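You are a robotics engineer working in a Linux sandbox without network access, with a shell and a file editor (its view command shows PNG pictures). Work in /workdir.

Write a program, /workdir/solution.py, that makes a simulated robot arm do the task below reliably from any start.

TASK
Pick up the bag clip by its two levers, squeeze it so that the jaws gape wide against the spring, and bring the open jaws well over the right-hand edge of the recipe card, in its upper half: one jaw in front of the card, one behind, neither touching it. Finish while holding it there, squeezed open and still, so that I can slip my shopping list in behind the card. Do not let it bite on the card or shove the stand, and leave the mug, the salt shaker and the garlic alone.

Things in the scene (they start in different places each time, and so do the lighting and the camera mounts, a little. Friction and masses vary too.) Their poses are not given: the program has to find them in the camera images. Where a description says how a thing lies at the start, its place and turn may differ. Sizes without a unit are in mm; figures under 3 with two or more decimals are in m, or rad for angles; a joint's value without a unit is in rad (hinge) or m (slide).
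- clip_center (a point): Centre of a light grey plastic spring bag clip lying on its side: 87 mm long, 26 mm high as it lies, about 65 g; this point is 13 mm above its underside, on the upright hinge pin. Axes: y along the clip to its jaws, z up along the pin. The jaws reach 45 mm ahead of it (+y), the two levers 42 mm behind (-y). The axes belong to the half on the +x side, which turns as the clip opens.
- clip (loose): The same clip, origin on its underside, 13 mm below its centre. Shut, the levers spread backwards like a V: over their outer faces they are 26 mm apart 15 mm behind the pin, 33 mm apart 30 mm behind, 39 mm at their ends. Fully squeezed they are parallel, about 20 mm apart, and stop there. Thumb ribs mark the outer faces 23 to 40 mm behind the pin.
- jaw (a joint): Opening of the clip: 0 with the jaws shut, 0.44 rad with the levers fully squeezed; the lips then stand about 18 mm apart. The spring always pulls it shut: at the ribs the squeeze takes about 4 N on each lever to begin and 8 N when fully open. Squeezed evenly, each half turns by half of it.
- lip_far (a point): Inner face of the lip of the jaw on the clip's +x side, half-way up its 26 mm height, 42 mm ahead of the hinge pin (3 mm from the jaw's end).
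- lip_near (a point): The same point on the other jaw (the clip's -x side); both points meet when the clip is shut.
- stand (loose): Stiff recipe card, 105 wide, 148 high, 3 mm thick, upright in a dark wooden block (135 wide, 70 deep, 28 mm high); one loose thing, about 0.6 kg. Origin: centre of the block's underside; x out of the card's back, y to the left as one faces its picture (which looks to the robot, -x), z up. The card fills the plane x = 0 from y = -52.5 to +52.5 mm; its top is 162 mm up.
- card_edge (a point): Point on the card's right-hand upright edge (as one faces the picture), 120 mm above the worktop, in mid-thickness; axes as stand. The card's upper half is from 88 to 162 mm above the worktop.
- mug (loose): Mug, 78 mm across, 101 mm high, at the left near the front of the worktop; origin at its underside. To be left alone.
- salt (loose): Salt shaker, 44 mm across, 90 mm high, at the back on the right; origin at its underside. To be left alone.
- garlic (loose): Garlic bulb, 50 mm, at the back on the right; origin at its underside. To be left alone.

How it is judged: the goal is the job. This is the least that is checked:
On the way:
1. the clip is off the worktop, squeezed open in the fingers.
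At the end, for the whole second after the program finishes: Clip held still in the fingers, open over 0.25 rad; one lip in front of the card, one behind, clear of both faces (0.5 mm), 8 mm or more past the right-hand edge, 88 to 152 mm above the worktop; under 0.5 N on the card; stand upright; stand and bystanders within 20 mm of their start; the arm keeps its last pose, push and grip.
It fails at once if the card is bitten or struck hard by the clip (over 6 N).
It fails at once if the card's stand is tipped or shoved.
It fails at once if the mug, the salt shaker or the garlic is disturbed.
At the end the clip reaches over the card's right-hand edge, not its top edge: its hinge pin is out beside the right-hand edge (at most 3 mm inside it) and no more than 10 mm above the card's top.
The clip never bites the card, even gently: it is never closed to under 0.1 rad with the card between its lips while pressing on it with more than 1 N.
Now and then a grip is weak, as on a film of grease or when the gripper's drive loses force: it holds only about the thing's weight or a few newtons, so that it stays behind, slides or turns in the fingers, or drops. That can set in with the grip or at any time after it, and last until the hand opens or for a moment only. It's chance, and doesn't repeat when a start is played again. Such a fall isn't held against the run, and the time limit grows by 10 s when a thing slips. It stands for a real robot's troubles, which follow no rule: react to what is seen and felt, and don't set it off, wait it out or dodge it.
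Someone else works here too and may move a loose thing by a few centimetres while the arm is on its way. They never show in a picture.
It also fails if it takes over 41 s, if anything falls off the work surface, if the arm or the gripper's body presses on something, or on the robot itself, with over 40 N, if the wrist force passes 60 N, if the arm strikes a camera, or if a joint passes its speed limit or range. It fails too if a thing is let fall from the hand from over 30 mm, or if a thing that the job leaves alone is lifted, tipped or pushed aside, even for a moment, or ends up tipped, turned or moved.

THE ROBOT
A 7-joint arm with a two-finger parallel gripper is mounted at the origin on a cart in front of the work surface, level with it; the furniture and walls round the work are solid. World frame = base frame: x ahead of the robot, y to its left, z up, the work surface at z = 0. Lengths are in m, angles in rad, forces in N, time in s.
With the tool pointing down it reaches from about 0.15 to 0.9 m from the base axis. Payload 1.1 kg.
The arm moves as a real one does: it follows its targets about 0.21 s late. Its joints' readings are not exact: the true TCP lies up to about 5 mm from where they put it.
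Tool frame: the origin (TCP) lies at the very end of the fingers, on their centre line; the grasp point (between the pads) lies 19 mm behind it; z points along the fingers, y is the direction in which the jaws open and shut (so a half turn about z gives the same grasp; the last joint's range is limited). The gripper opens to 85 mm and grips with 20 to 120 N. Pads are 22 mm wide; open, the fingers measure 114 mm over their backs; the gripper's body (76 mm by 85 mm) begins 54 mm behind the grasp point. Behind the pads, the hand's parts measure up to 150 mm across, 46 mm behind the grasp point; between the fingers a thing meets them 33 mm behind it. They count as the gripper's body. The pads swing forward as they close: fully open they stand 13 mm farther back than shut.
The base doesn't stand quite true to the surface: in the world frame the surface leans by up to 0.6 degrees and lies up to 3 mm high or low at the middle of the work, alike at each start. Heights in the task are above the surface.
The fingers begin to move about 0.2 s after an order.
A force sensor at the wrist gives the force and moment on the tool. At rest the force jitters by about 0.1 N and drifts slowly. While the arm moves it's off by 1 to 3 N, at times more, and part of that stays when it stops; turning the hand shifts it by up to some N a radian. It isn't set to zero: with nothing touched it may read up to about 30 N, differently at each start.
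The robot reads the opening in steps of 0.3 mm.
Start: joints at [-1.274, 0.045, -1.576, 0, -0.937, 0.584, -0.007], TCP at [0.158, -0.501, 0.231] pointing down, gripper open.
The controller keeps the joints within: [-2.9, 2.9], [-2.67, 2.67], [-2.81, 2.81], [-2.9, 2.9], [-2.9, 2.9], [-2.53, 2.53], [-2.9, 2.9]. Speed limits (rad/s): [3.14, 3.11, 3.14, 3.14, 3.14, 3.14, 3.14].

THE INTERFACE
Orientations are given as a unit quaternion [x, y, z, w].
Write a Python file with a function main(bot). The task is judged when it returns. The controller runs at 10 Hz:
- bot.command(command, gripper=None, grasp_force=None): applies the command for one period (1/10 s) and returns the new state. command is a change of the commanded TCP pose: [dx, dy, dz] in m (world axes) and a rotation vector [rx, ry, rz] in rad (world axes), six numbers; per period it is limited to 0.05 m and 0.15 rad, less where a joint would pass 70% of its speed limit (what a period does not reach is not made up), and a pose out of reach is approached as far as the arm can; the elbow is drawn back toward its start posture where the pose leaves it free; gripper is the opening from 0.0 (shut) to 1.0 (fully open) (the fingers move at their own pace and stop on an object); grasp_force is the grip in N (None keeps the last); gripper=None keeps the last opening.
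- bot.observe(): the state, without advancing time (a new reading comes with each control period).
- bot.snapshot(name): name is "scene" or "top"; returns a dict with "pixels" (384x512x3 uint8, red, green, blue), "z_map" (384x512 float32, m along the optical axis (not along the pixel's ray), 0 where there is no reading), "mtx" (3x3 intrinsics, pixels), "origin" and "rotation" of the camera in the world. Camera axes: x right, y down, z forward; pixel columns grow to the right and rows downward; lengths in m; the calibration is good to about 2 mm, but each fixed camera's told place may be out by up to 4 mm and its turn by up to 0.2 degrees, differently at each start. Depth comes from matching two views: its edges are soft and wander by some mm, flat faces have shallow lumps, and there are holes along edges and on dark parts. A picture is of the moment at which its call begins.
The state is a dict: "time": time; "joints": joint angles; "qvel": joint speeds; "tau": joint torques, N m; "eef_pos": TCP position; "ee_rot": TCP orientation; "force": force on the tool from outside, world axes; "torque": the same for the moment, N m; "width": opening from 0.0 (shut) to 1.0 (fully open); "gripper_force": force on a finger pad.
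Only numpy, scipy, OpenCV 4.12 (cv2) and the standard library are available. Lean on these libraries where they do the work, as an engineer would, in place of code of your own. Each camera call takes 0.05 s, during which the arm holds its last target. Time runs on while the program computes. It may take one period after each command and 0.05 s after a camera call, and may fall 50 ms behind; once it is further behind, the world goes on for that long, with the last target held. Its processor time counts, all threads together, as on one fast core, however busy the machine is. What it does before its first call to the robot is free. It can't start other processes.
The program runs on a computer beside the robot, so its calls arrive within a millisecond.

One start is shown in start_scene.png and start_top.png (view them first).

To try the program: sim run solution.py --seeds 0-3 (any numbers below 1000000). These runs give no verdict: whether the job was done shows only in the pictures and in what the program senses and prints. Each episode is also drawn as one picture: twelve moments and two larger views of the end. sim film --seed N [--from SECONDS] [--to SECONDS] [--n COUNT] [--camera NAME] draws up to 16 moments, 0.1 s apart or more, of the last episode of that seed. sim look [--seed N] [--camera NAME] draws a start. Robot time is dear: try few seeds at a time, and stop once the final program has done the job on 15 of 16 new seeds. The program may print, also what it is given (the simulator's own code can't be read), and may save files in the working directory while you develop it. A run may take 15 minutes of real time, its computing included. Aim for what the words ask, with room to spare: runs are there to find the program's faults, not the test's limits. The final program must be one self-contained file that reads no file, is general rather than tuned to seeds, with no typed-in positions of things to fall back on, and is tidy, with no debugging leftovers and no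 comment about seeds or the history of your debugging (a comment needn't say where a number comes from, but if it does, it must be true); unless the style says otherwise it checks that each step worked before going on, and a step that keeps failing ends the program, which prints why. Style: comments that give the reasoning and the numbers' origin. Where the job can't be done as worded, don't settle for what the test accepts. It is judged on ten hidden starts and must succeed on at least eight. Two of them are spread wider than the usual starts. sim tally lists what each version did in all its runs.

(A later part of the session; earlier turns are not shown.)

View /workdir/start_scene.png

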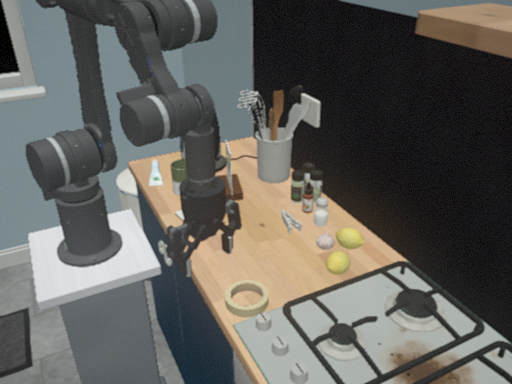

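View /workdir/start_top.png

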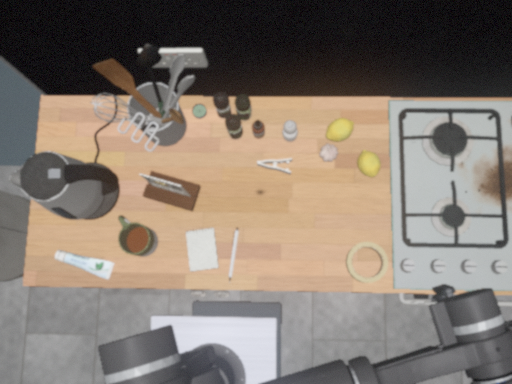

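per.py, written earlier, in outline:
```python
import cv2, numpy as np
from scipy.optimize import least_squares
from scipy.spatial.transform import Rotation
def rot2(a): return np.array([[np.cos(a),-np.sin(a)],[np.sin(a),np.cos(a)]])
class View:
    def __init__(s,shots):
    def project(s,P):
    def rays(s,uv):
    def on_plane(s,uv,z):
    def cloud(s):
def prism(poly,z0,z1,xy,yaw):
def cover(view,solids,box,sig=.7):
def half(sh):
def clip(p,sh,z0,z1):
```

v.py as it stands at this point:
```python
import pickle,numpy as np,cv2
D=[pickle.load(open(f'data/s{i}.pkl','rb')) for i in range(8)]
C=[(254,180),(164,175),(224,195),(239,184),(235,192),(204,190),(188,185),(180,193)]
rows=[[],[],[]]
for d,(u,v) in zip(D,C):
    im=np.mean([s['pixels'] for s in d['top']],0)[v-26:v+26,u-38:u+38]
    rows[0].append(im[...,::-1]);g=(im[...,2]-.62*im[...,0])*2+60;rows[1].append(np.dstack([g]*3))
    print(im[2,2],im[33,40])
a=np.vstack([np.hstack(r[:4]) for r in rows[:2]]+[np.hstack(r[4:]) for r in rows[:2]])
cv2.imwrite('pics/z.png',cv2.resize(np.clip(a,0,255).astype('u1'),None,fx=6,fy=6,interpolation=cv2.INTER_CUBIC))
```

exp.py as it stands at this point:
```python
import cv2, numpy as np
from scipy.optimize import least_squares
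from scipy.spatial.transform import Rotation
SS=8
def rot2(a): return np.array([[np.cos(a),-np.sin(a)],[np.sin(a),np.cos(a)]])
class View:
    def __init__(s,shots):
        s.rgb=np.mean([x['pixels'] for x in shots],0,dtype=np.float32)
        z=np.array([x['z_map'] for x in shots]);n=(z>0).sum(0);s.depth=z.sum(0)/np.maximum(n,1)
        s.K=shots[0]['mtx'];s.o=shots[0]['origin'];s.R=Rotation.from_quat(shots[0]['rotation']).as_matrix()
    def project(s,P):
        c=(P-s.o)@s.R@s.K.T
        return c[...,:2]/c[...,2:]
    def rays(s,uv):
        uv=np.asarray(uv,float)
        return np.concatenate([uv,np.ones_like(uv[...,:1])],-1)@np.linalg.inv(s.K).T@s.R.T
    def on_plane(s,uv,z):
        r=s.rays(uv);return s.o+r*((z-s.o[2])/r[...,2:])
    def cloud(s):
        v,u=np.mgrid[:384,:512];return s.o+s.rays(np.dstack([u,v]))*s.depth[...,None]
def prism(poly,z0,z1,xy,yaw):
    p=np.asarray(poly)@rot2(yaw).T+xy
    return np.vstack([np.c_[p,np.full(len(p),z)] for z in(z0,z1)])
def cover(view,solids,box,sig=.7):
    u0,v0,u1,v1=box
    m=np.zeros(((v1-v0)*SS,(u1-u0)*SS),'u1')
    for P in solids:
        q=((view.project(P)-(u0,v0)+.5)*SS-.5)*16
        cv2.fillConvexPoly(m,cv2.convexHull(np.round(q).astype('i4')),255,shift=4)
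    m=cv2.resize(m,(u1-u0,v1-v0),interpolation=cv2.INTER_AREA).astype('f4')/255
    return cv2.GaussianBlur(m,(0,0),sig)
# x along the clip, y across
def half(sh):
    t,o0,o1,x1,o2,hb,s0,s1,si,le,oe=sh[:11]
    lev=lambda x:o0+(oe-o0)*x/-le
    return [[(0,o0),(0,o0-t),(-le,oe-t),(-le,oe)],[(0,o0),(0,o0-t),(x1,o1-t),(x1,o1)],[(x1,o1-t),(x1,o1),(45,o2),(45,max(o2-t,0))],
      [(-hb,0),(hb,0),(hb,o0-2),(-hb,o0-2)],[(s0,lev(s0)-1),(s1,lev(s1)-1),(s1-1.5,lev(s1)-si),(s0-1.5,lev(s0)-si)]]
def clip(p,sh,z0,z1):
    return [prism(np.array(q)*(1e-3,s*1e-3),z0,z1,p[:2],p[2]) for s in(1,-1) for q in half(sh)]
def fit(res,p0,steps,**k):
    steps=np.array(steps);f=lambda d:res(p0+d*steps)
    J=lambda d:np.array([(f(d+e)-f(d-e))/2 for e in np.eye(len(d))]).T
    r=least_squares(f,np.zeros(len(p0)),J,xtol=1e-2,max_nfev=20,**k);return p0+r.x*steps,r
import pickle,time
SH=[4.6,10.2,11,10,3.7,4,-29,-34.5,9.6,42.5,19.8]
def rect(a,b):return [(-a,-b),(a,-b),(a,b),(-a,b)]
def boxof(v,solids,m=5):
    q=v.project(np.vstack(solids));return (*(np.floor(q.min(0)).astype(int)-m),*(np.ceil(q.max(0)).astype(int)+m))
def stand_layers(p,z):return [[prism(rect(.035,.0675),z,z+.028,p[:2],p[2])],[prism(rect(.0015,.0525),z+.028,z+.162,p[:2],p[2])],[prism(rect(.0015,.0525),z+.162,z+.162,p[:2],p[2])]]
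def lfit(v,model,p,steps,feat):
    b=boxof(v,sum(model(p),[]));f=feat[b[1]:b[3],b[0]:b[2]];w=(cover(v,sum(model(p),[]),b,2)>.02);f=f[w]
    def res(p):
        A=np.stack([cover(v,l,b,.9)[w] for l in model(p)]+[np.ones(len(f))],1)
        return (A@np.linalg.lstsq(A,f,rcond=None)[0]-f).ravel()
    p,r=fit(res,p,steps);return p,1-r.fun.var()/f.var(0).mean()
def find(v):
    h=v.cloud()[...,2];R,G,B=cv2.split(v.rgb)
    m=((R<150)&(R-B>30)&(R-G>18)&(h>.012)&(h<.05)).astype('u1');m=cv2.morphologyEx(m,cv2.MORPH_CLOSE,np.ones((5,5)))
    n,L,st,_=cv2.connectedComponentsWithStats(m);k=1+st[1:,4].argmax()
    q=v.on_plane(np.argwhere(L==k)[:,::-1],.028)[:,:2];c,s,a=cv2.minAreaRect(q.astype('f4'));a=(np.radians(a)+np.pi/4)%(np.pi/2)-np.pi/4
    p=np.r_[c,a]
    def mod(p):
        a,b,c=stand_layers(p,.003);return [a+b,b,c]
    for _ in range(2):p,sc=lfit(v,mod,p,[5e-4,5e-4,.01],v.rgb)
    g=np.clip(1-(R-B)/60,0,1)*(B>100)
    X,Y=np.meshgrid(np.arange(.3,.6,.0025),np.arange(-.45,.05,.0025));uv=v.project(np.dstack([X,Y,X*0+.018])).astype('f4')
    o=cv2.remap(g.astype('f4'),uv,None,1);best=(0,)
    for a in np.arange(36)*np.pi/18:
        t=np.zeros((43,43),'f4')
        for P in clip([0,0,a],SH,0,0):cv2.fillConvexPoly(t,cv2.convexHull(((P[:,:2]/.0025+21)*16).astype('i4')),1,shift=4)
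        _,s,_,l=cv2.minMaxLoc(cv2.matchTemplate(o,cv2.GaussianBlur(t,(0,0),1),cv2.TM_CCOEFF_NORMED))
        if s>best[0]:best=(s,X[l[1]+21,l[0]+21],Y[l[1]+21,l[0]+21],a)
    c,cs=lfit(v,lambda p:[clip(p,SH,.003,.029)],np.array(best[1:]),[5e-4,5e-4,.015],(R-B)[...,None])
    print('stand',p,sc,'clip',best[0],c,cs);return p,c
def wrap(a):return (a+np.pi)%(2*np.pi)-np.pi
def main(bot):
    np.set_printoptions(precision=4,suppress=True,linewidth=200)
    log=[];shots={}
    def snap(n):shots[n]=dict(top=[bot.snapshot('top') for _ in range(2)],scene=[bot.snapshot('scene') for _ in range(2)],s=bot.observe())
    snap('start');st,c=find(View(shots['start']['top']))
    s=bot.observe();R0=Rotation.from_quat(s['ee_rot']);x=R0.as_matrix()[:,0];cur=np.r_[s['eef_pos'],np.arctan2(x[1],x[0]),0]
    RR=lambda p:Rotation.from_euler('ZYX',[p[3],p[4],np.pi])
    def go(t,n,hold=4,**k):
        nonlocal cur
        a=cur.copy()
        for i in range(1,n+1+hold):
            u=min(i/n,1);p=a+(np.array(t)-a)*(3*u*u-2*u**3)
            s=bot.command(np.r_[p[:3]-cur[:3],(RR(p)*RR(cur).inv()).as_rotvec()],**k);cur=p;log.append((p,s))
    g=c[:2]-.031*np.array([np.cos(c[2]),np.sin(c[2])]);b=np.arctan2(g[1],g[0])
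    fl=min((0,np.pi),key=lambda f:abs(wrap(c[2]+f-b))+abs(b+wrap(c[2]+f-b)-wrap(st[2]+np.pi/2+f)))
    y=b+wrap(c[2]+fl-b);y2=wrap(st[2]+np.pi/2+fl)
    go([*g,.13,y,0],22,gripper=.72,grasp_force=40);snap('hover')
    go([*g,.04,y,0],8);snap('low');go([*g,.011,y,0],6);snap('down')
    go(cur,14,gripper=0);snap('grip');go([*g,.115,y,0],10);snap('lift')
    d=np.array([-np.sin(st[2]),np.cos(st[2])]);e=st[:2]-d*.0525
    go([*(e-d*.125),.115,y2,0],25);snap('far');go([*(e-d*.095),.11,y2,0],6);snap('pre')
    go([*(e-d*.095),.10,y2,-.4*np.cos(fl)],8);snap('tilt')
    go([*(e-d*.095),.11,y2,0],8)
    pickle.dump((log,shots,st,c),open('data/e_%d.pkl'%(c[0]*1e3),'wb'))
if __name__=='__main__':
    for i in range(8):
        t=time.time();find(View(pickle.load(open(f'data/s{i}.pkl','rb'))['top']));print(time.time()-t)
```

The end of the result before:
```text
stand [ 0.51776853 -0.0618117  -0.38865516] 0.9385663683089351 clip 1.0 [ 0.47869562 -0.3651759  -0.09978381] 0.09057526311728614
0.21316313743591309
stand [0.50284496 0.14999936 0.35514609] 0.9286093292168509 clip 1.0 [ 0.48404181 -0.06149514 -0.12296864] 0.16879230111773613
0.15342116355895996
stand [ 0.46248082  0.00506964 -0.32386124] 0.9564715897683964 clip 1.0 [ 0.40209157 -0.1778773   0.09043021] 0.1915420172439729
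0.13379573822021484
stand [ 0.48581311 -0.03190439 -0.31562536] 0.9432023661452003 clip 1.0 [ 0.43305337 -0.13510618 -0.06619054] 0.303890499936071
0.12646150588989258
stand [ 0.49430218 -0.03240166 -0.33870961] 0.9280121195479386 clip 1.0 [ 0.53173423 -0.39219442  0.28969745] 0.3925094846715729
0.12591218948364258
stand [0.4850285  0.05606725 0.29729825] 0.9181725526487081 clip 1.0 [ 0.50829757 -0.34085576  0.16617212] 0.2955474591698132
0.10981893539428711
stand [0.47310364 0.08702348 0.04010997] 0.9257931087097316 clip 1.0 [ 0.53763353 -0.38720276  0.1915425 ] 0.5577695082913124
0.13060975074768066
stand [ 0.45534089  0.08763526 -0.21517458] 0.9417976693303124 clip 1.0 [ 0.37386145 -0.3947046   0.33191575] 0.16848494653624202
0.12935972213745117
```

```bash
cd /workdir; python3 - <<'E'
s=open('exp.py').read()
s=s.replace("cv2.matchTemplate(o,cv2.GaussianBlur(t,(0,0),1),cv2.TM_CCOEFF_NORMED)","cv2.matchTemplate(o,t/t.sum()-(r:=cv2.dilate(t,np.ones((7,7)))-t)/r.sum(),cv2.TM_CCORR)")
open('exp.py','w').write(s)
E
python3 exp.py
```

```text
stand [ 0.51776853 -0.0618117  -0.38865516] 0.9385663683089351 clip 0.5770318508148193 [ 0.50257051 -0.24567981  4.94120837] 0.9756057965769157
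0.1117396354675293
stand [0.50284496 0.14999936 0.35514609] 0.9286093292168509 clip 0.5130167007446289 [ 0.4635488  -0.29512862  5.96114375] 0.9572288524929443
0.1167745590209961
stand [ 0.46248082  0.00506964 -0.32386124] 0.9564715897683964 clip 0.5919191837310791 [ 0.47982949 -0.34256463  4.73552107] 0.9779649954859935
0.09961581230163574
stand [ 0.48581311 -0.03190439 -0.31562536] 0.9432023661452003 clip 0.6201741695404053 [ 0.4425524  -0.2130514   3.16594745] 0.9704294559234136
0.09405303001403809
stand [ 0.49430218 -0.03240166 -0.33870961] 0.9280121195479386 clip 0.6768107414245605 [ 0.43555948 -0.28727261  1.17220088] 0.9698783725585917
0.08716940879821777
stand [0.4850285  0.05606725 0.29729825] 0.9181725526487081 clip 0.6126899719238281 [ 0.39593324 -0.28751504  4.11630127] 0.9750359623110826
0.09189343452453613
stand [0.47310364 0.08702348 0.04010997] 0.9257931087097316 clip 0.5492376089096069 [ 0.43393124 -0.1126472   3.7564518 ] 0.9559259220051899
0.10056424140930176
stand [ 0.45534089  0.08763526 -0.21517458] 0.9417976693303124 clip 0.6469255685806274 [ 0.42205483 -0.21824713  0.37468104] 0.9771878309438736
0.09297037124633789
```

```bash
cd /workdir; sim run exp.py --seeds 0-1; ls data pics
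```

```text
seed 0: ran (17.51 s, 0.11 s of it while the program computed)
  peaks (forces smoothed over 0.04 s; joint_speed as a share of its limit): {'wrist_N': 24.86, 'joint_speed': 0.47}
  printed:
    stand [ 0.5177 -0.0618 -0.3887] 0.9379730166007874 clip 0.5774917602539062 [ 0.5026 -0.2457  4.941 ] 0.9757434325844941
seed 1: ran (17.53 s, 0.13 s of it while the program computed)
  peaks (forces smoothed over 0.04 s; joint_speed as a share of its limit): {'wrist_N': 27.84, 'joint_speed': 0.31}
  printed:
    stand [0.5028 0.1499 0.3544] 0.9285879539056521 clip 0.5132825374603271 [ 0.4636 -0.2951  5.9617] 0.9562635273502809
seed 0 drawn, picture: /workdir/pics/film_10_0.png
seed 1 drawn, picture: /workdir/pics/film_10_1.png
2 run
data:
e_463.pkl
e_502.pkl
s0.pkl
s1.pkl
s2.pkl
s3.pkl
s4.pkl
s5.pkl
s6.pkl
s7.pkl

pics:
all_scene.png
all_top.png
film_10_0.png
film_10_1.png
look_1.png
z.png
```

```bash
cd /workdir; cat > v.py <<'E'
import pickle
from per import *
np.set_printoptions(precision=3,suppress=True,linewidth=200)
rows=[]
for f in('502','463'):
    log,shots,st,c=pickle.load(open(f'data/e_{f}.pkl','rb'))
    for p,s in log[20:125:(1 if f=='502' else 2)]:print('%.1f'%s['time'],np.round((s['eef_pos']-p[:3])*1e3,1),'z%.3f w%.1f g%.1f'%(s['eef_pos'][2],s['width']*85,s['gripper_force']),np.round(s['force']-log[0][1]['force'],1),s['torque']-log[0][1]['torque'])
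    for k in shots:print(k,shots[k]['s']['joints'])
    for cam in('top','scene'):
        r=[]
        for k in('hover','down','grip','lift','far','pre','tilt'):
            v=View(shots[k][cam]);u,w=v.project(shots[k]['s']['eef_pos']).astype(int)
            r.append(cv2.getRectSubPix(v.rgb,(130,130),(int(u),int(w)))[...,::-1])
        rows.append(np.hstack(r))
cv2.imwrite('pics/z.png',cv2.resize(np.vstack(rows).astype('u1'),None,fx=2.2,fy=2.2,interpolation=cv2.INTER_CUBIC))
E
python3 v.py
```

View /workdir/pics/z.png

View /workdir/pics/film_10_0.png

```text
2.4 [-20.9 -12.7   6. ] z0.137 w61.1 g0.0 [ 1.   0.5 -0.5] [ 0.029 -0.001  0.   ]
2.5 [-12.5  -7.4   4. ] z0.134 w61.1 g0.0 [-0.1 -0.1 -0.9] [ 0.014 -0.029 -0.011]
2.6 [-5.6 -3.3  2.2] z0.132 w61.1 g0.0 [ 0.6  0.2 -0.5] [ 0.015 -0.022 -0.002]
2.7 [-2.3 -1.5  1.2] z0.131 w61.1 g0.0 [ 0.2  0.5 -0.5] [ 0.008 -0.001 -0.   ]
2.8 [-1.  -1.   0.9] z0.131 w61.1 g0.0 [ 0.3  0.2 -0.1] [-0.002  0.001 -0.001]
2.9 [-0.4 -0.9  0.9] z0.131 w61.1 g0.0 [ 0.3 -0.2 -0.1] [0.    0.019 0.01 ]
3.2 [ 0.2 -0.7  4.6] z0.131 w61.1 g0.0 [ 0.2  0.1 -0.3] [ 0.003  0.008 -0.009]
3.3 [ 0.6 -0.7 14.1] z0.130 w61.1 g0.0 [ 0.4 -0.  -0.2] [0.005 0.011 0.001]
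3.4 [ 2.6 -1.6 25.4] z0.127 w61.1 g0.0 [-0.2 -0.2  0.9] [-0.001 -0.017 -0.003]
3.5 [ 2.6 -1.6 31.9] z0.117 w61.1 g0.0 [ 0.9  0.5 -0.4] [0.011 0.003 0.008]
3.6 [ 1.3 -1.  33.5] z0.102 w61.1 g0.0 [ 0.   0.6 -1.4] [ 0.001  0.006 -0.006]
3.7 [ 0.5 -0.6 31.6] z0.086 w61.1 g0.0 [ 0.1 -0.7 -0.1] [ 0.006 -0.003 -0.002]
3.8 [ 0.1 -0.4 26. ] z0.070 w61.1 g0.0 [ 0.6 -0.1 -0.8] [ 0.004 -0.    -0.002]
3.9 [-0.3 -0.2 16.4] z0.056 w61.1 g0.0 [ 0.9  0.4 -1. ] [ 0.006 -0.002 -0.007]
4.0 [-0.5 -0.1  7.2] z0.047 w61.1 g0.0 [ 0.2  0.8 -0.6] [ 0.012 -0.003  0.004]
4.1 [-0.4 -0.2  3. ] z0.043 w61.1 g0.0 [ 0.4  0.2 -0.2] [ 0.005  0.005 -0.005]
4.2 [ 0.2 -0.5  1.8] z0.042 w61.1 g0.0 [ 0.4  0.1 -0.1] [ 0.011 -0.004  0.001]
4.3 [ 0.4 -0.6  1.6] z0.042 w61.1 g0.0 [ 0.5  0.2 -0.5] [ 0.003  0.003 -0.   ]
4.6 [ 0.2 -0.5  3.1] z0.041 w61.1 g0.0 [ 0.1  0.3 -0. ] [0.004 0.005 0.002]
4.7 [ 0.3 -0.5  7.6] z0.040 w61.1 g0.0 [ 0.1 -0.   0.3] [ 0.003 -0.004 -0.009]
4.8 [ 0.5 -0.6 11.9] z0.037 w61.1 g0.0 [ 0.  -0.3  0. ] [0.002 0.006 0.008]
4.9 [ 0.3 -0.6 13.8] z0.032 w61.1 g0.0 [ 0.9 -0.   0. ] [0.    0.003 0.002]
5.0 [ 0.1 -0.4 12.7] z0.026 w61.1 g0.0 [ 0.7 -0.2 -0.1] [ 0.003  0.006 -0.011]
5.1 [-0.2 -0.3  8.5] z0.020 w61.1 g0.0 [-0.5 -0.  -0.6] [ 0.006  0.005 -0.003]
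5.2 [-0.4 -0.2  3.9] z0.015 w61.1 g0.0 [ 0.2 -0.4 -0.6] [ 0.001 -0.003 -0.005]
5.3 [-0.3 -0.2  1.7] z0.013 w61.1 g0.0 [ 0.4 -0.  -0.6] [ 0.004  0.004 -0.002]
5.4 [ 0.  -0.4  1.1] z0.012 w61.1 g0.0 [ 0.1  0.5 -0.3] [ 0.006  0.001 -0.003]
5.5 [ 0.2 -0.5  1.1] z0.012 w61.1 g0.0 [0.2 0.1 0.1] [-0.003 -0.005  0.003]
5.8 [ 0.1 -0.4  0.8] z0.012 w61.1 g0.0 [ 0.4  0.5 -0.2] [ 0.004  0.005 -0.003]
5.9 [ 0.1 -0.4  0.8] z0.012 w61.1 g0.0 [ 0.2  0.3 -0.2] [ 0.004  0.005 -0.006]
6.0 [ 0.1 -0.4  0.7] z0.012 w48.2 g0.2 [-0.   0.3  0.1] [ 0.015  0.067 -0.018]
6.1 [ 0.3 -0.5  0.9] z0.012 w33.2 g5.1 [1.3 2.2 9.8] [ 0.447 -0.155  0.015]
6.2 [ 0.6 -0.5  1. ] z0.012 w18.5 g33.7 [-3.   0.9 23.4] [ 0.05   0.468 -0.093]
6.3 [ 0.7 -0.5  1.1] z0.012 w18.2 g38.1 [-1.6  0.6 24.4] [-0.019  0.353 -0.059]
6.4 [ 0.7 -0.5  1. ] z0.012 w18.2 g38.1 [-1.4  0.7 24.5] [-0.02   0.363 -0.053]
6.5 [ 0.7 -0.5  1.1] z0.012 w18.2 g38.1 [-1.6  0.5 24.6] [-0.012  0.361 -0.058]
6.6 [ 0.7 -0.6  1.1] z0.012 w18.2 g38.1 [-1.3  0.8 24.4] [-0.007  0.362 -0.056]
6.7 [ 0.7 -0.6  1.1] z0.012 w18.2 g38.1 [-1.7  0.6 24.4] [-0.018  0.372 -0.061]
6.8 [ 0.6 -0.5  1. ] z0.012 w18.2 g38.1 [-1.3  0.4 24.5] [-0.016  0.364 -0.056]
6.9 [ 0.7 -0.6  1.1] z0.012 w18.2 g38.1 [-1.6  0.7 24.5] [-0.009  0.381 -0.059]
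7.0 [ 0.7 -0.5  1.1] z0.012 w18.2 g38.1 [-1.4  0.4 24.7] [-0.017  0.371 -0.065]
7.1 [ 0.7 -0.5  1.1] z0.012 w18.2 g38.1 [-1.6  0.7 24.5] [-0.001  0.354 -0.06 ]
7.2 [ 0.7 -0.5  1.1] z0.012 w18.2 g38.1 [-1.6  0.5 24.6] [-0.009  0.36  -0.058]
7.3 [ 0.7 -0.6  1.1] z0.012 w18.2 g38.1 [-1.3  0.6 24.5] [-0.013  0.36  -0.057]
7.4 [ 0.7 -0.5  1.1] z0.012 w18.2 g38.1 [-1.6  0.5 24.7] [-0.019  0.363 -0.057]
7.5 [ 0.7 -0.5  1.1] z0.012 w18.2 g38.1 [-1.6  0.8 24.5] [-0.015  0.367 -0.056]
7.8 [ 0.7 -0.6 -1.8] z0.012 w18.2 g38.1 [-1.4  0.5 24.5] [-0.013  0.369 -0.06 ]
7.9 [ 0.7 -0.6 -9.7] z0.012 w18.2 g37.7 [-1.6  0.7 20.4] [ 0.013  0.398 -0.061]
8.0 [  0.2  -0.3 -20.5] z0.013 w17.9 g38.2 [ 0.6 -0.3 -1.2] [ 0.013 -0.039  0.001]
8.1 [ -3.2   1.2 -29.2] z0.018 w17.9 g38.2 [-0.3  0.3 -1.2] [ 0.046  0.042 -0.006]
8.2 [ -2.2   0.7 -31.8] z0.031 w17.9 g38.2 [-1.1  1.  -0.4] [ 0.027  0.007 -0.005]
8.3 [ -0.3  -0.1 -31.3] z0.047 w17.9 g38.2 [ 0.1 -0.3 -0.9] [ 0.02   0.001 -0.003]
8.4 [  0.4  -0.4 -29.4] z0.063 w17.9 g38.2 [ 0.2 -0.2 -0.4] [ 0.026 -0.001  0.002]
8.5 [  0.7  -0.5 -25.8] z0.078 w17.9 g38.2 [-0.1  1.6 -0.7] [0.029 0.004 0.006]
8.6 [  0.8  -0.6 -20.1] z0.092 w17.9 g38.2 [ 0.2 -0.8 -1.4] [ 0.023  0.014 -0.009]
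8.7 [  0.8  -0.6 -11.9] z0.103 w17.9 g38.2 [ 0.3 -0.6  0.4] [ 0.023  0.004 -0.   ]
8.8 [ 0.7 -0.6 -4.7] z0.110 w17.9 g38.2 [ 0.5  0.2 -0.7] [0.016 0.009 0.003]
8.9 [ 0.5 -0.4 -1.3] z0.114 w17.9 g38.2 [ 0.2 -0.2 -0.4] [ 0.022  0.004 -0.006]
9.0 [ 0.  -0.2 -0.4] z0.115 w17.9 g38.2 [ 0.1  0.1 -0.5] [ 0.011  0.015 -0.002]
9.1 [-0.2 -0.1 -0.1] z0.115 w17.9 g38.2 [-0.1 -0.1 -0.8] [ 0.021  0.012 -0.008]
9.4 [ 0.2 -0.2  0.5] z0.116 w17.9 g38.2 [ 0.1  0.2 -0.6] [0.017 0.006 0.006]
9.5 [ 0.9 -0.1  0.6] z0.116 w17.9 g38.2 [ 0.2  0.2 -1. ] [ 0.017  0.005 -0.002]
9.6 [1.9 0.2 0.9] z0.116 w17.9 g38.2 [ 0.8 -0.2 -0.2] [ 0.017  0.015 -0.009]
9.7 [3.2 0.4 1.6] z0.117 w17.9 g38.2 [ 0.   0.1 -1.2] [ 0.013  0.013 -0.007]
9.8 [4.8 0.6 2.5] z0.117 w17.9 g38.2 [ 0.   0.  -0.8] [ 0.012  0.006 -0.009]
9.9 [6.3 0.5 3.5] z0.119 w17.9 g38.2 [-0.1  0.6 -1.1] [-0.004  0.006 -0.01 ]
10.0 [6.8 0.6 3.8] z0.119 w17.9 g38.2 [-0.6  1.  -1.7] [-0.017  0.021 -0.017]
10.1 [6.8 0.9 3.7] z0.119 w17.9 g38.2 [ 0.2 -0.1 -0.9] [-0.016  0.021 -0.015]
10.2 [7.  1.1 3.7] z0.119 w17.9 g38.2 [-1.1  0.8 -1. ] [-0.042  0.018 -0.033]
10.3 [7.4 1.1 3.7] z0.119 w17.9 g38.2 [-0.4 -0.6 -0.8] [-0.059  0.007 -0.043]
10.4 [7.6 1.2 3.7] z0.119 w17.9 g38.2 [-1.4  0.6 -0.3] [-0.07   0.01  -0.053]
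10.5 [7.8 1.2 3.7] z0.119 w17.9 g38.2 [-0.3 -0.7 -0.3] [-0.093  0.005 -0.053]
10.6 [7.9 1.2 3.7] z0.119 w17.9 g38.2 [-0.4 -1.1 -0.9] [-0.107 -0.014 -0.068]
10.7 [7.9 1.2 3.7] z0.119 w17.9 g38.2 [-0.4 -1.   0.2] [-0.123 -0.011 -0.078]
10.8 [7.9 1.2 3.7] z0.119 w17.9 g38.2 [-1.4 -1.5 -0.6] [-0.138 -0.033 -0.091]
10.9 [7.7 1.2 3.7] z0.119 w17.9 g38.2 [ 0.3 -1.2 -0.9] [-0.147 -0.05  -0.096]
11.0 [7.5 1.1 3.7] z0.119 w17.9 g38.2 [-0.9 -0.9 -0.7] [-0.16  -0.067 -0.104]
11.1 [7.3 1.1 3.7] z0.119 w17.9 g38.2 [-0.9 -1.6 -1.3] [-0.171 -0.072 -0.115]
11.2 [7.  1.  3.8] z0.119 w17.9 g38.2 [-1.5  0.2 -1.5] [-0.17  -0.101 -0.124]
11.3 [6.6 0.9 3.7] z0.119 w17.9 g38.2 [-1.2 -1.8 -0.5] [-0.17  -0.113 -0.132]
11.4 [6.1 0.7 3.8] z0.119 w17.9 g38.2 [-0.4 -2.2 -1.8] [-0.161 -0.124 -0.135]
11.5 [5.5 0.6 3.8] z0.119 w17.9 g38.2 [-0.7 -1.2 -1.8] [-0.167 -0.143 -0.143]
11.6 [4.9 0.4 3.8] z0.119 w17.9 g38.2 [-1.4 -1.6 -0.6] [-0.154 -0.15  -0.141]
11.7 [4.2 0.3 3.8] z0.119 w17.9 g38.2 [-0.9 -1.6 -0.4] [-0.158 -0.175 -0.142]
11.8 [3.5 0.1 3.8] z0.119 w17.9 g38.2 [-1.  -1.5 -0.6] [-0.154 -0.176 -0.144]
11.9 [ 2.9 -0.1  3.8] z0.119 w17.9 g38.2 [-0.4 -1.5 -0.2] [-0.145 -0.183 -0.155]
12.0 [ 2.3 -0.2  3.1] z0.118 w17.9 g38.2 [-0.6 -1.8 -1.2] [-0.156 -0.181 -0.139]
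12.1 [ 1.3 -0.2  2. ] z0.117 w17.9 g38.2 [-0.6 -1.5 -0.8] [-0.156 -0.174 -0.15 ]
12.2 [ 0.7 -0.2  1.4] z0.116 w17.9 g38.2 [-0.9 -1.5 -0.6] [-0.151 -0.185 -0.142]
12.5 [-0.7 -2.4  1.1] z0.116 w17.9 g38.2 [-0.7 -1.  -0.8] [-0.157 -0.174 -0.151]
12.6 [-2.9 -7.4  1.9] z0.116 w17.9 g38.2 [-0.9 -1.3 -0.5] [-0.168 -0.17  -0.15 ]
12.7 [ -5.  -12.1   2.6] z0.115 w17.9 g38.2 [-1.  -2.1 -0.5] [-0.179 -0.169 -0.149]
12.8 [ -6.  -13.7   2.9] z0.114 w17.9 g38.2 [-0.9 -1.  -0.8] [-0.166 -0.173 -0.143]
12.9 [ -5.7 -12.3   2.9] z0.113 w17.9 g38.2 [-0.8 -1.6 -1.1] [-0.154 -0.181 -0.148]
13.0 [-4.1 -7.9  2.4] z0.112 w17.9 g38.2 [-0.5 -1.9 -0.7] [-0.142 -0.186 -0.151]
13.1 [-1.8 -3.6  2. ] z0.112 w17.9 g38.2 [-0.5 -0.7 -0.9] [-0.133 -0.193 -0.153]
13.2 [-0.5 -1.4  1.7] z0.112 w17.9 g38.2 [-0.6 -1.4 -0.6] [-0.143 -0.185 -0.142]
13.3 [-0.1 -0.8  1.7] z0.112 w17.9 g38.2 [-0.7 -1.5 -0.9] [-0.169 -0.183 -0.145]
13.4 [ 0.1 -0.6  1.7] z0.112 w17.9 g38.2 [-1.  -1.7 -0.8] [-0.153 -0.167 -0.145]
13.7 [ 0.3 -0.6  2.1] z0.112 w17.9 g38.2 [-1.  -1.6 -0.5] [-0.159 -0.177 -0.149]
13.8 [ 0.3 -0.3  2.7] z0.111 w17.9 g38.2 [-1.3 -1.5 -0.5] [-0.157 -0.178 -0.139]
13.9 [0.7 0.8 3.3] z0.110 w17.9 g38.2 [-1.  -1.3 -0.4] [-0.162 -0.169 -0.142]
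14.0 [0.9 0.6 3.4] z0.108 w17.9 g38.3 [-1.  -1.2 -0. ] [-0.215 -0.145 -0.143]
14.1 [0.8 0.2 2.9] z0.106 w17.9 g38.3 [-0.6 -1.1 -0. ] [-0.29  -0.123 -0.151]
14.2 [-0.   0.2  1.5] z0.103 w17.9 g38.3 [-0.2 -1.3 -0.4] [-0.38  -0.093 -0.154]
start [-1.274  0.045 -1.577  0.    -0.937  0.584 -0.008]
hover [-0.419  0.152 -1.675  0.    -0.848  0.466  0.924]
low [-0.418  0.255 -1.757  0.    -0.767  0.362  0.924]
down [-0.418  0.296 -1.776  0.    -0.739  0.33   0.924]
grip [-0.418  0.296 -1.775  0.    -0.738  0.33   0.924]
lift [-0.418  0.167 -1.691  0.    -0.836  0.448  0.924]
far [-0.473  0.085 -1.778  0.    -0.858  0.421 -1.653]
pre [-0.414  0.085 -1.788  0.    -0.854  0.413 -1.594]
tilt [-0.719  0.174 -1.772  0.386 -0.876  0.473 -2.015]
2.4 [-16.1  -9.4   5.8] z0.136 w61.1 g0.0 [ 0.  -0.2  0.1] [-0.004  0.027 -0.086]
2.6 [-4.2 -2.6  1.9] z0.132 w61.1 g0.0 [0.8 0.9 0.5] [-0.013  0.017 -0.093]
2.8 [-0.8 -0.8  0.9] z0.131 w61.1 g0.0 [0.5 0.9 0.1] [-0.021  0.053 -0.091]
3.2 [ 0.  -0.5  4.6] z0.131 w61.1 g0.0 [0.4 0.8 0.1] [-0.018  0.057 -0.095]
3.4 [ 3.1 -2.4 25.5] z0.127 w61.1 g0.0 [0.8 0.4 1.5] [-0.032  0.028 -0.081]
3.6 [ 1.5 -1.3 33.5] z0.102 w61.1 g0.0 [ 0.8  0.6 -0.7] [-0.015  0.045 -0.096]
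3.8 [ 0.2 -0.4 26. ] z0.070 w61.1 g0.0 [ 0.3  0.7 -0.4] [-0.032  0.04  -0.098]
4.0 [-0.4  0.   7.2] z0.047 w61.1 g0.0 [ 0.2  1.1 -0.6] [-0.025  0.042 -0.095]
4.2 [ 0.2 -0.4  1.8] z0.042 w61.1 g0.0 [0.6 0.2 0.2] [-0.024  0.034 -0.092]
4.6 [ 0.3 -0.5  3.1] z0.041 w61.1 g0.0 [0.6 0.8 0.2] [-0.025  0.041 -0.093]
4.8 [ 0.5 -0.6 11.9] z0.037 w61.1 g0.0 [0.5 0.7 0.8] [-0.033  0.035 -0.092]
5.0 [ 0.1 -0.4 12.7] z0.026 w61.1 g0.0 [0.2 0.4 0.6] [-0.027  0.039 -0.094]
5.2 [-0.3 -0.1  3.9] z0.015 w61.1 g0.0 [ 0.6  1.4 -0.1] [-0.029  0.042 -0.095]
5.4 [ 0.1 -0.3  1.1] z0.012 w61.1 g0.0 [0.6 0.5 0.3] [-0.027  0.044 -0.086]
5.8 [ 0.2 -0.4  0.8] z0.012 w61.1 g0.0 [0.3 0.5 0.5] [-0.03   0.036 -0.096]
6.0 [ 0.1 -0.4  0.8] z0.012 w48.2 g0.1 [0.2 0.3 0.7] [-0.071  0.062 -0.095]
6.2 [ 0.5 -0.6  1.1] z0.012 w18.5 g35.3 [-2.3  1.5 25.1] [-0.001  0.409 -0.182]
6.4 [ 0.6 -0.6  1.1] z0.012 w18.2 g37.4 [-2.7  1.1 28.2] [-0.029  0.53  -0.139]
6.6 [ 0.6 -0.7  1.1] z0.012 w18.2 g37.4 [-2.9  0.9 28. ] [-0.039  0.528 -0.13 ]
6.8 [ 0.6 -0.7  1.1] z0.012 w18.2 g37.4 [-2.9  0.7 28. ] [-0.045  0.523 -0.143]
7.0 [ 0.6 -0.7  1.1] z0.012 w18.2 g37.4 [-2.7  0.8 27.9] [-0.042  0.532 -0.13 ]
7.2 [ 0.6 -0.7  1.1] z0.012 w18.2 g37.4 [-2.8  0.7 28.1] [-0.033  0.528 -0.14 ]
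7.4 [ 0.6 -0.7  1.1] z0.012 w18.2 g37.4 [-2.7  0.9 28.3] [-0.034  0.524 -0.134]
7.8 [ 0.6 -0.6 -1.8] z0.012 w18.2 g37.4 [-2.9  0.7 27.9] [-0.04   0.529 -0.14 ]
8.0 [  0.2  -0.4 -20.4] z0.013 w18.2 g37.9 [ 0.6  0.6 -0.6] [-0.05   0.012 -0.094]
8.2 [ -2.    1.1 -31.7] z0.031 w18.2 g37.9 [ 0.   1.3 -1.5] [-0.023  0.054 -0.09 ]
8.4 [  0.4  -0.5 -29.4] z0.063 w18.2 g37.9 [ 0.7  0.9 -0.2] [-0.01   0.063 -0.097]
8.6 [  0.7  -0.7 -20.1] z0.092 w18.2 g37.9 [ 0.2  1.1 -0. ] [-0.013  0.059 -0.086]
8.8 [ 0.7 -0.7 -4.7] z0.110 w18.2 g37.9 [0.6 0.3 0.2] [-0.014  0.056 -0.097]
9.0 [ 0.1 -0.3 -0.4] z0.115 w18.2 g38.0 [ 0.6  0.3 -0.6] [-0.014  0.058 -0.088]
9.4 [-0.6 -1.5  0.5] z0.116 w18.2 g38.0 [ 0.6  0.7 -0.4] [-0.019  0.066 -0.091]
9.6 [-3.9 -9.1  0.9] z0.116 w18.2 g37.9 [ 0.1  0.4 -0.5] [-0.032  0.07  -0.097]
9.8 [ -6.5 -17.5   2.3] z0.117 w18.2 g38.0 [ 0.7  0.2 -0. ] [-0.044  0.068 -0.103]
10.0 [ -8.6 -24.6   3.6] z0.119 w18.2 g38.0 [ 0.8  0.2 -0.5] [-0.043  0.076 -0.11 ]
10.2 [-11.2 -29.3   3.5] z0.119 w18.2 g38.0 [0.6 0.5 1.5] [-0.06   0.079 -0.121]
10.4 [-13.  -32.3   3.5] z0.119 w18.2 g38.0 [0.3 0.8 0.9] [-0.067  0.075 -0.12 ]
10.6 [-15.7 -33.    3.5] z0.119 w18.2 g38.0 [ 0.6  0.7 -1.6] [-0.073  0.078 -0.123]
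10.8 [-16.6 -32.6   3.6] z0.119 w18.2 g38.0 [-1.8  2.9  0.2] [-0.094  0.065 -0.114]
11.0 [-15.7 -30.8   3.6] z0.119 w18.2 g38.0 [-1.2  0.4  0.9] [-0.11   0.047 -0.091]
11.2 [-14.  -27.3   3.7] z0.119 w18.2 g38.0 [-0.3  2.3  0.3] [-0.12   0.029 -0.068]
11.4 [-11.6 -22.    3.7] z0.119 w18.2 g38.0 [-1.2  0.5 -1.3] [-0.128  0.015 -0.047]
11.6 [ -8.3 -15.1   3.7] z0.119 w18.2 g38.0 [-1.4  1.  -0.3] [-0.125 -0.005 -0.036]
11.8 [-4.2 -6.4  3.7] z0.119 w18.2 g38.0 [-0.5  1.2  0.6] [-0.113 -0.009 -0.031]
12.0 [-0.9 -1.2  2.5] z0.118 w18.2 g38.0 [-0.   0.9 -0.2] [-0.127 -0.013 -0.017]
12.2 [-0.3 -0.6  1.1] z0.116 w18.2 g37.9 [-0.8  1.2 -0.3] [-0.131 -0.009 -0.01 ]
12.6 [ 2.7 -7.1  2. ] z0.116 w18.2 g38.0 [-0.8  0.9  0.3] [-0.149 -0.012 -0.016]
12.8 [  5.9 -13.2   2.7] z0.114 w18.2 g38.0 [-0.2  0.9 -0.3] [-0.14  -0.017 -0.01 ]
13.0 [ 3.7 -8.2  1.5] z0.112 w18.2 g38.0 [-0.9  1.3  0.3] [-0.117 -0.006 -0.011]
13.2 [ 1.4 -1.6  1. ] z0.111 w18.2 g38.0 [-0.4  1.2 -0.2] [-0.123 -0.01  -0.011]
13.4 [ 0.6 -0.8  0.8] z0.111 w18.2 g38.0 [-0.6  1.2 -0.2] [-0.133 -0.008 -0.018]
13.8 [-0.1 -0.3  2.2] z0.111 w18.2 g38.0 [-0.   1.  -0.7] [-0.134 -0.012 -0.014]
14.0 [-1.4  0.9  4.3] z0.109 w18.2 g38.0 [-0.5  1.1 -0.2] [-0.159 -0.03  -0.014]
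14.2 [-1.6  0.3  4. ] z0.106 w18.2 g38.0 [-0.9  0.7  1. ] [-0.264 -0.064 -0.02 ]
start [-1.274  0.045 -1.577  0.    -0.937  0.584 -0.007]
hover [-0.59   0.105 -1.725  0.    -0.861  0.451 -0.268]
low [-0.589  0.211 -1.81   0.    -0.776  0.345 -0.268]
down [-0.59   0.253 -1.829  0.    -0.747  0.313 -0.268]
grip [-0.589  0.253 -1.828 -0.    -0.746  0.313 -0.268]
lift [-0.589  0.12  -1.742  0.    -0.848  0.432 -0.268]
far [-0.037  0.22  -1.63   0.    -0.821  0.47  -1.962]
pre [ 0.013  0.202 -1.662 -0.    -0.823  0.454 -1.912]
tilt [-0.228  0.366 -1.532  0.332 -0.872  0.605 -2.225]
```

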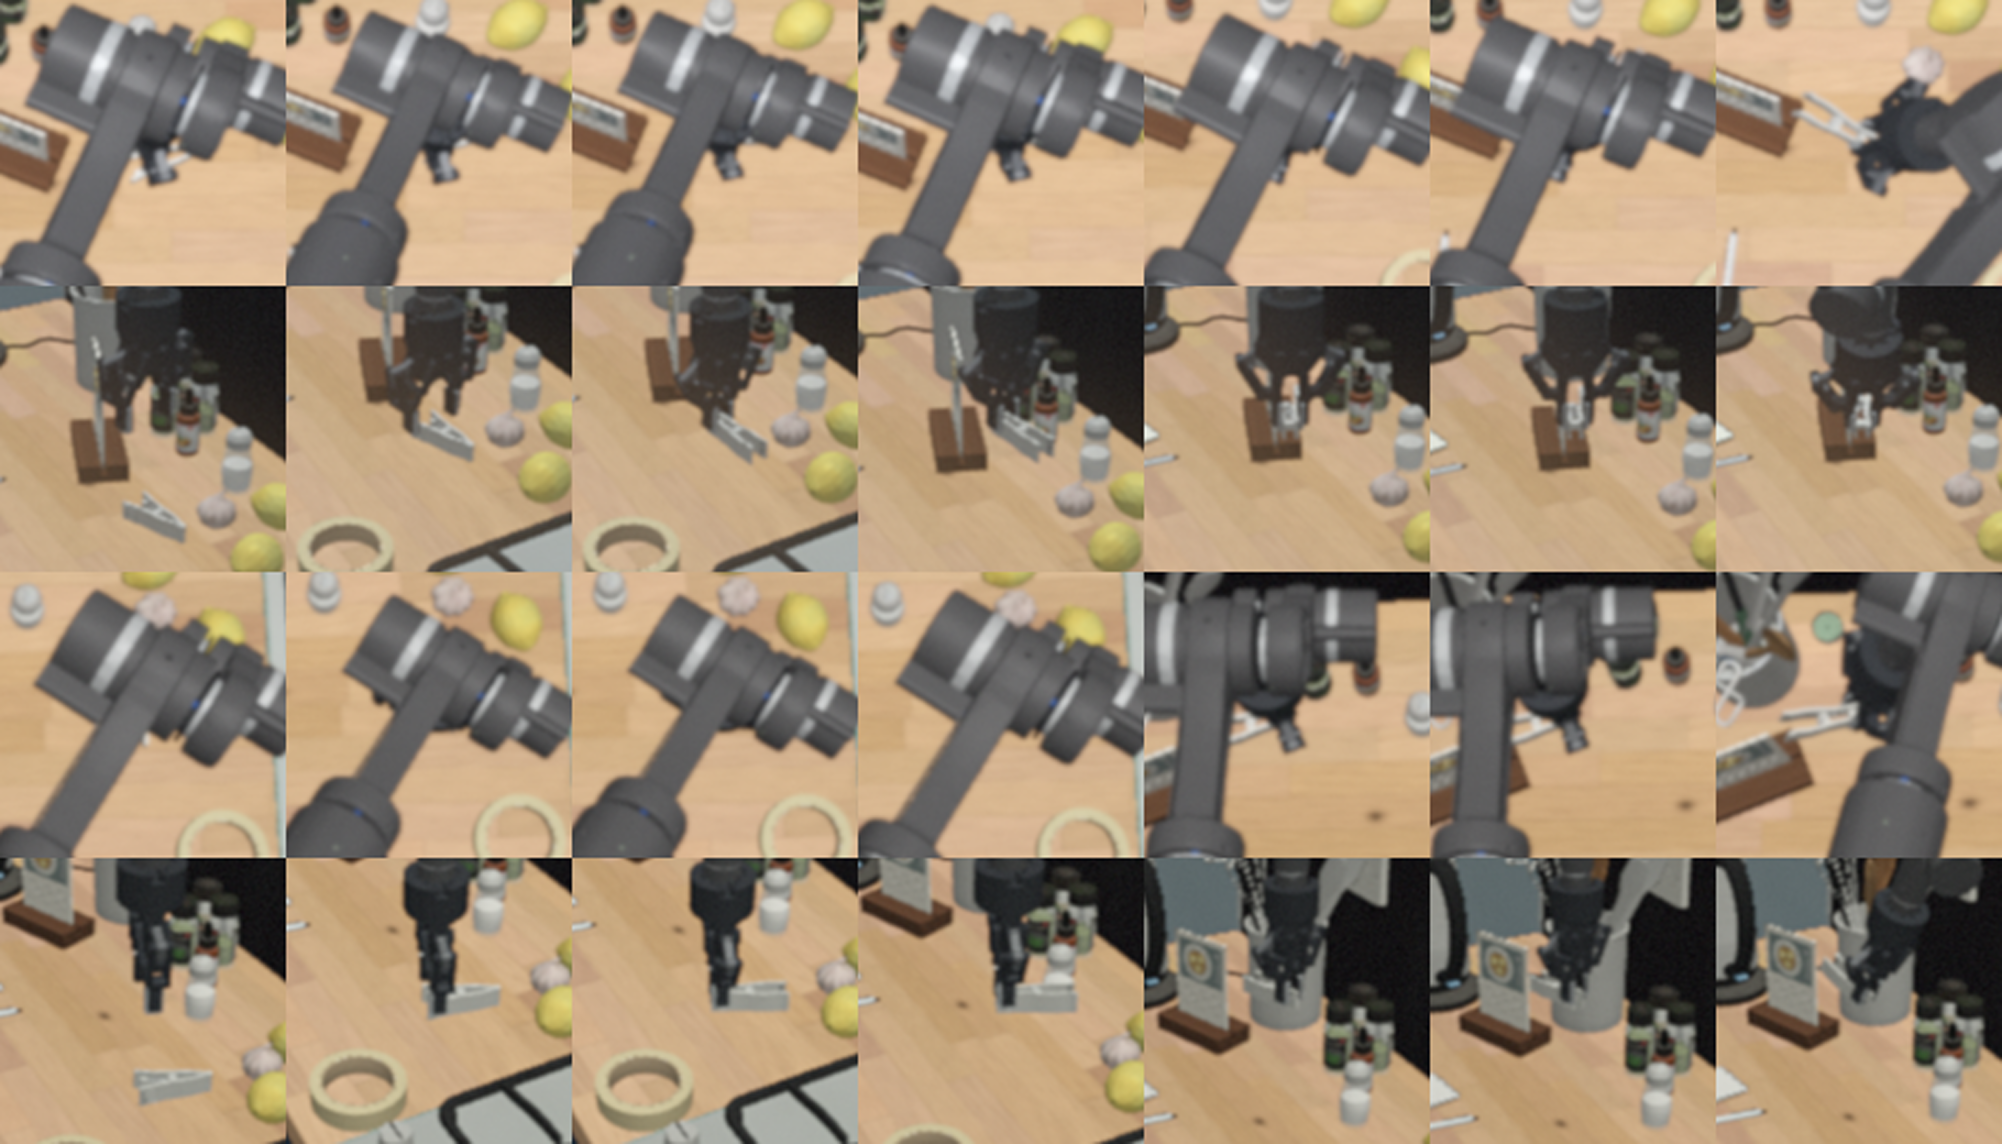

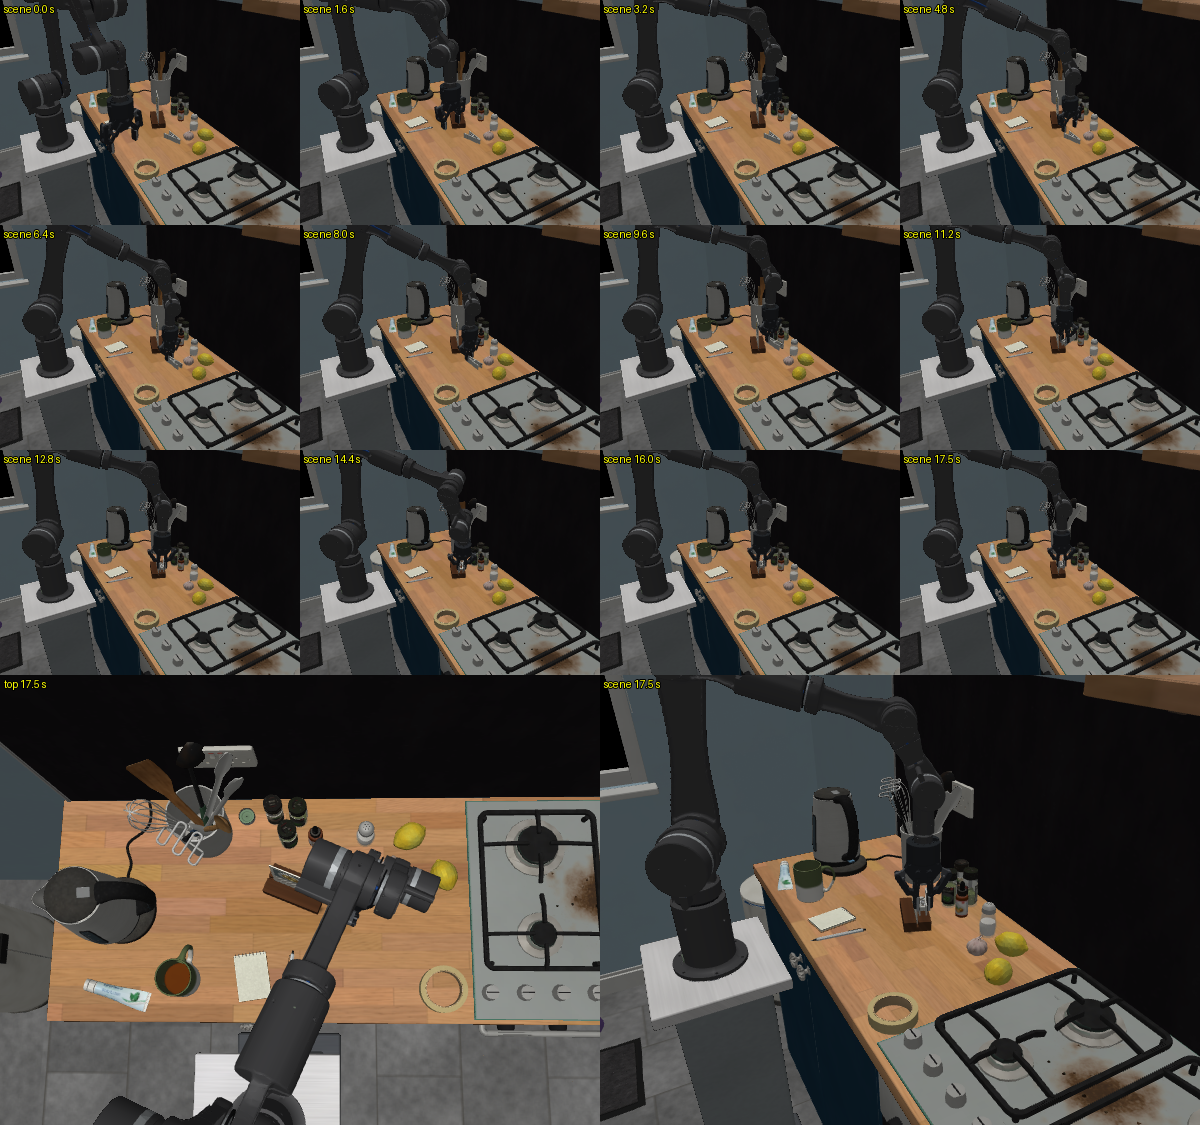

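```bash
cd /workdir; cat > v.py <<'E'
import pickle
from per import *
np.set_printoptions(precision=3,suppress=True,linewidth=200)
log,shots,st,c=pickle.load(open('data/e_463.pkl','rb'))
def pts(k):
    P=[];C=[]
    for cam in('top','scene'):
        v=View(shots[k][cam]);ok=v.depth>0;P.append(v.cloud()[ok]);C.append(v.rgb[ok])
    return np.vstack(P),np.vstack(C)
def draw(P,C,a,b,ra,rb,o):
    im=np.full((600,700,3),255,'u1');i=np.argsort(o);P=P[i];C=C[i]
    u=((P[:,a]-ra)*600).astype(int);v=599-((P[:,b]-rb)*600).astype(int);ok=(u>=0)&(u<699)&(v>=0)&(v<599)
    for d in(0,1):im[v[ok]+d,u[ok]]=C[ok][:,::-1];im[v[ok]+d,u[ok]+1]=C[ok][:,::-1]
    for t in np.arange(-1,1.2,.1):
        x=int((t-ra)*600);y=599-int((t-rb)*600);cv2.line(im,(x,0),(x,600),(255,180,180));cv2.line(im,(0,y),(700,y),(255,180,180));cv2.putText(im,'%.1f'%t,(x,12),0,.4,(0,0,255));cv2.putText(im,'%.1f'%t,(0,y),0,.4,(0,0,255))
    return im
P,C=pts('start');m=(P[:,2]>-.05)&(P[:,1]<.6);P=P[m];C=C[m]
a=draw(P,C,1,0,-.7,-.1,P[:,2]);b=draw(P,C,0,2,-.1,-.1,-P[:,1])
P,C=pts('pre');m=(P[:,2]>-.05)&(P[:,1]<.6)&(P[:,0]<.7);P=P[m];C=C[m];print(shots['pre']['s']['eef_pos'])
cv2.imwrite('pics/z.png',np.vstack([np.hstack([a,b]),np.hstack([draw(P,C,1,2,-.7,-.1,-P[:,0]),draw(P,C,0,2,-.1,-.1,-P[:,1])])]))
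E
python3 v.py
```

View /workdir/pics/z.png

```text
[0.554 0.011 0.111]
```

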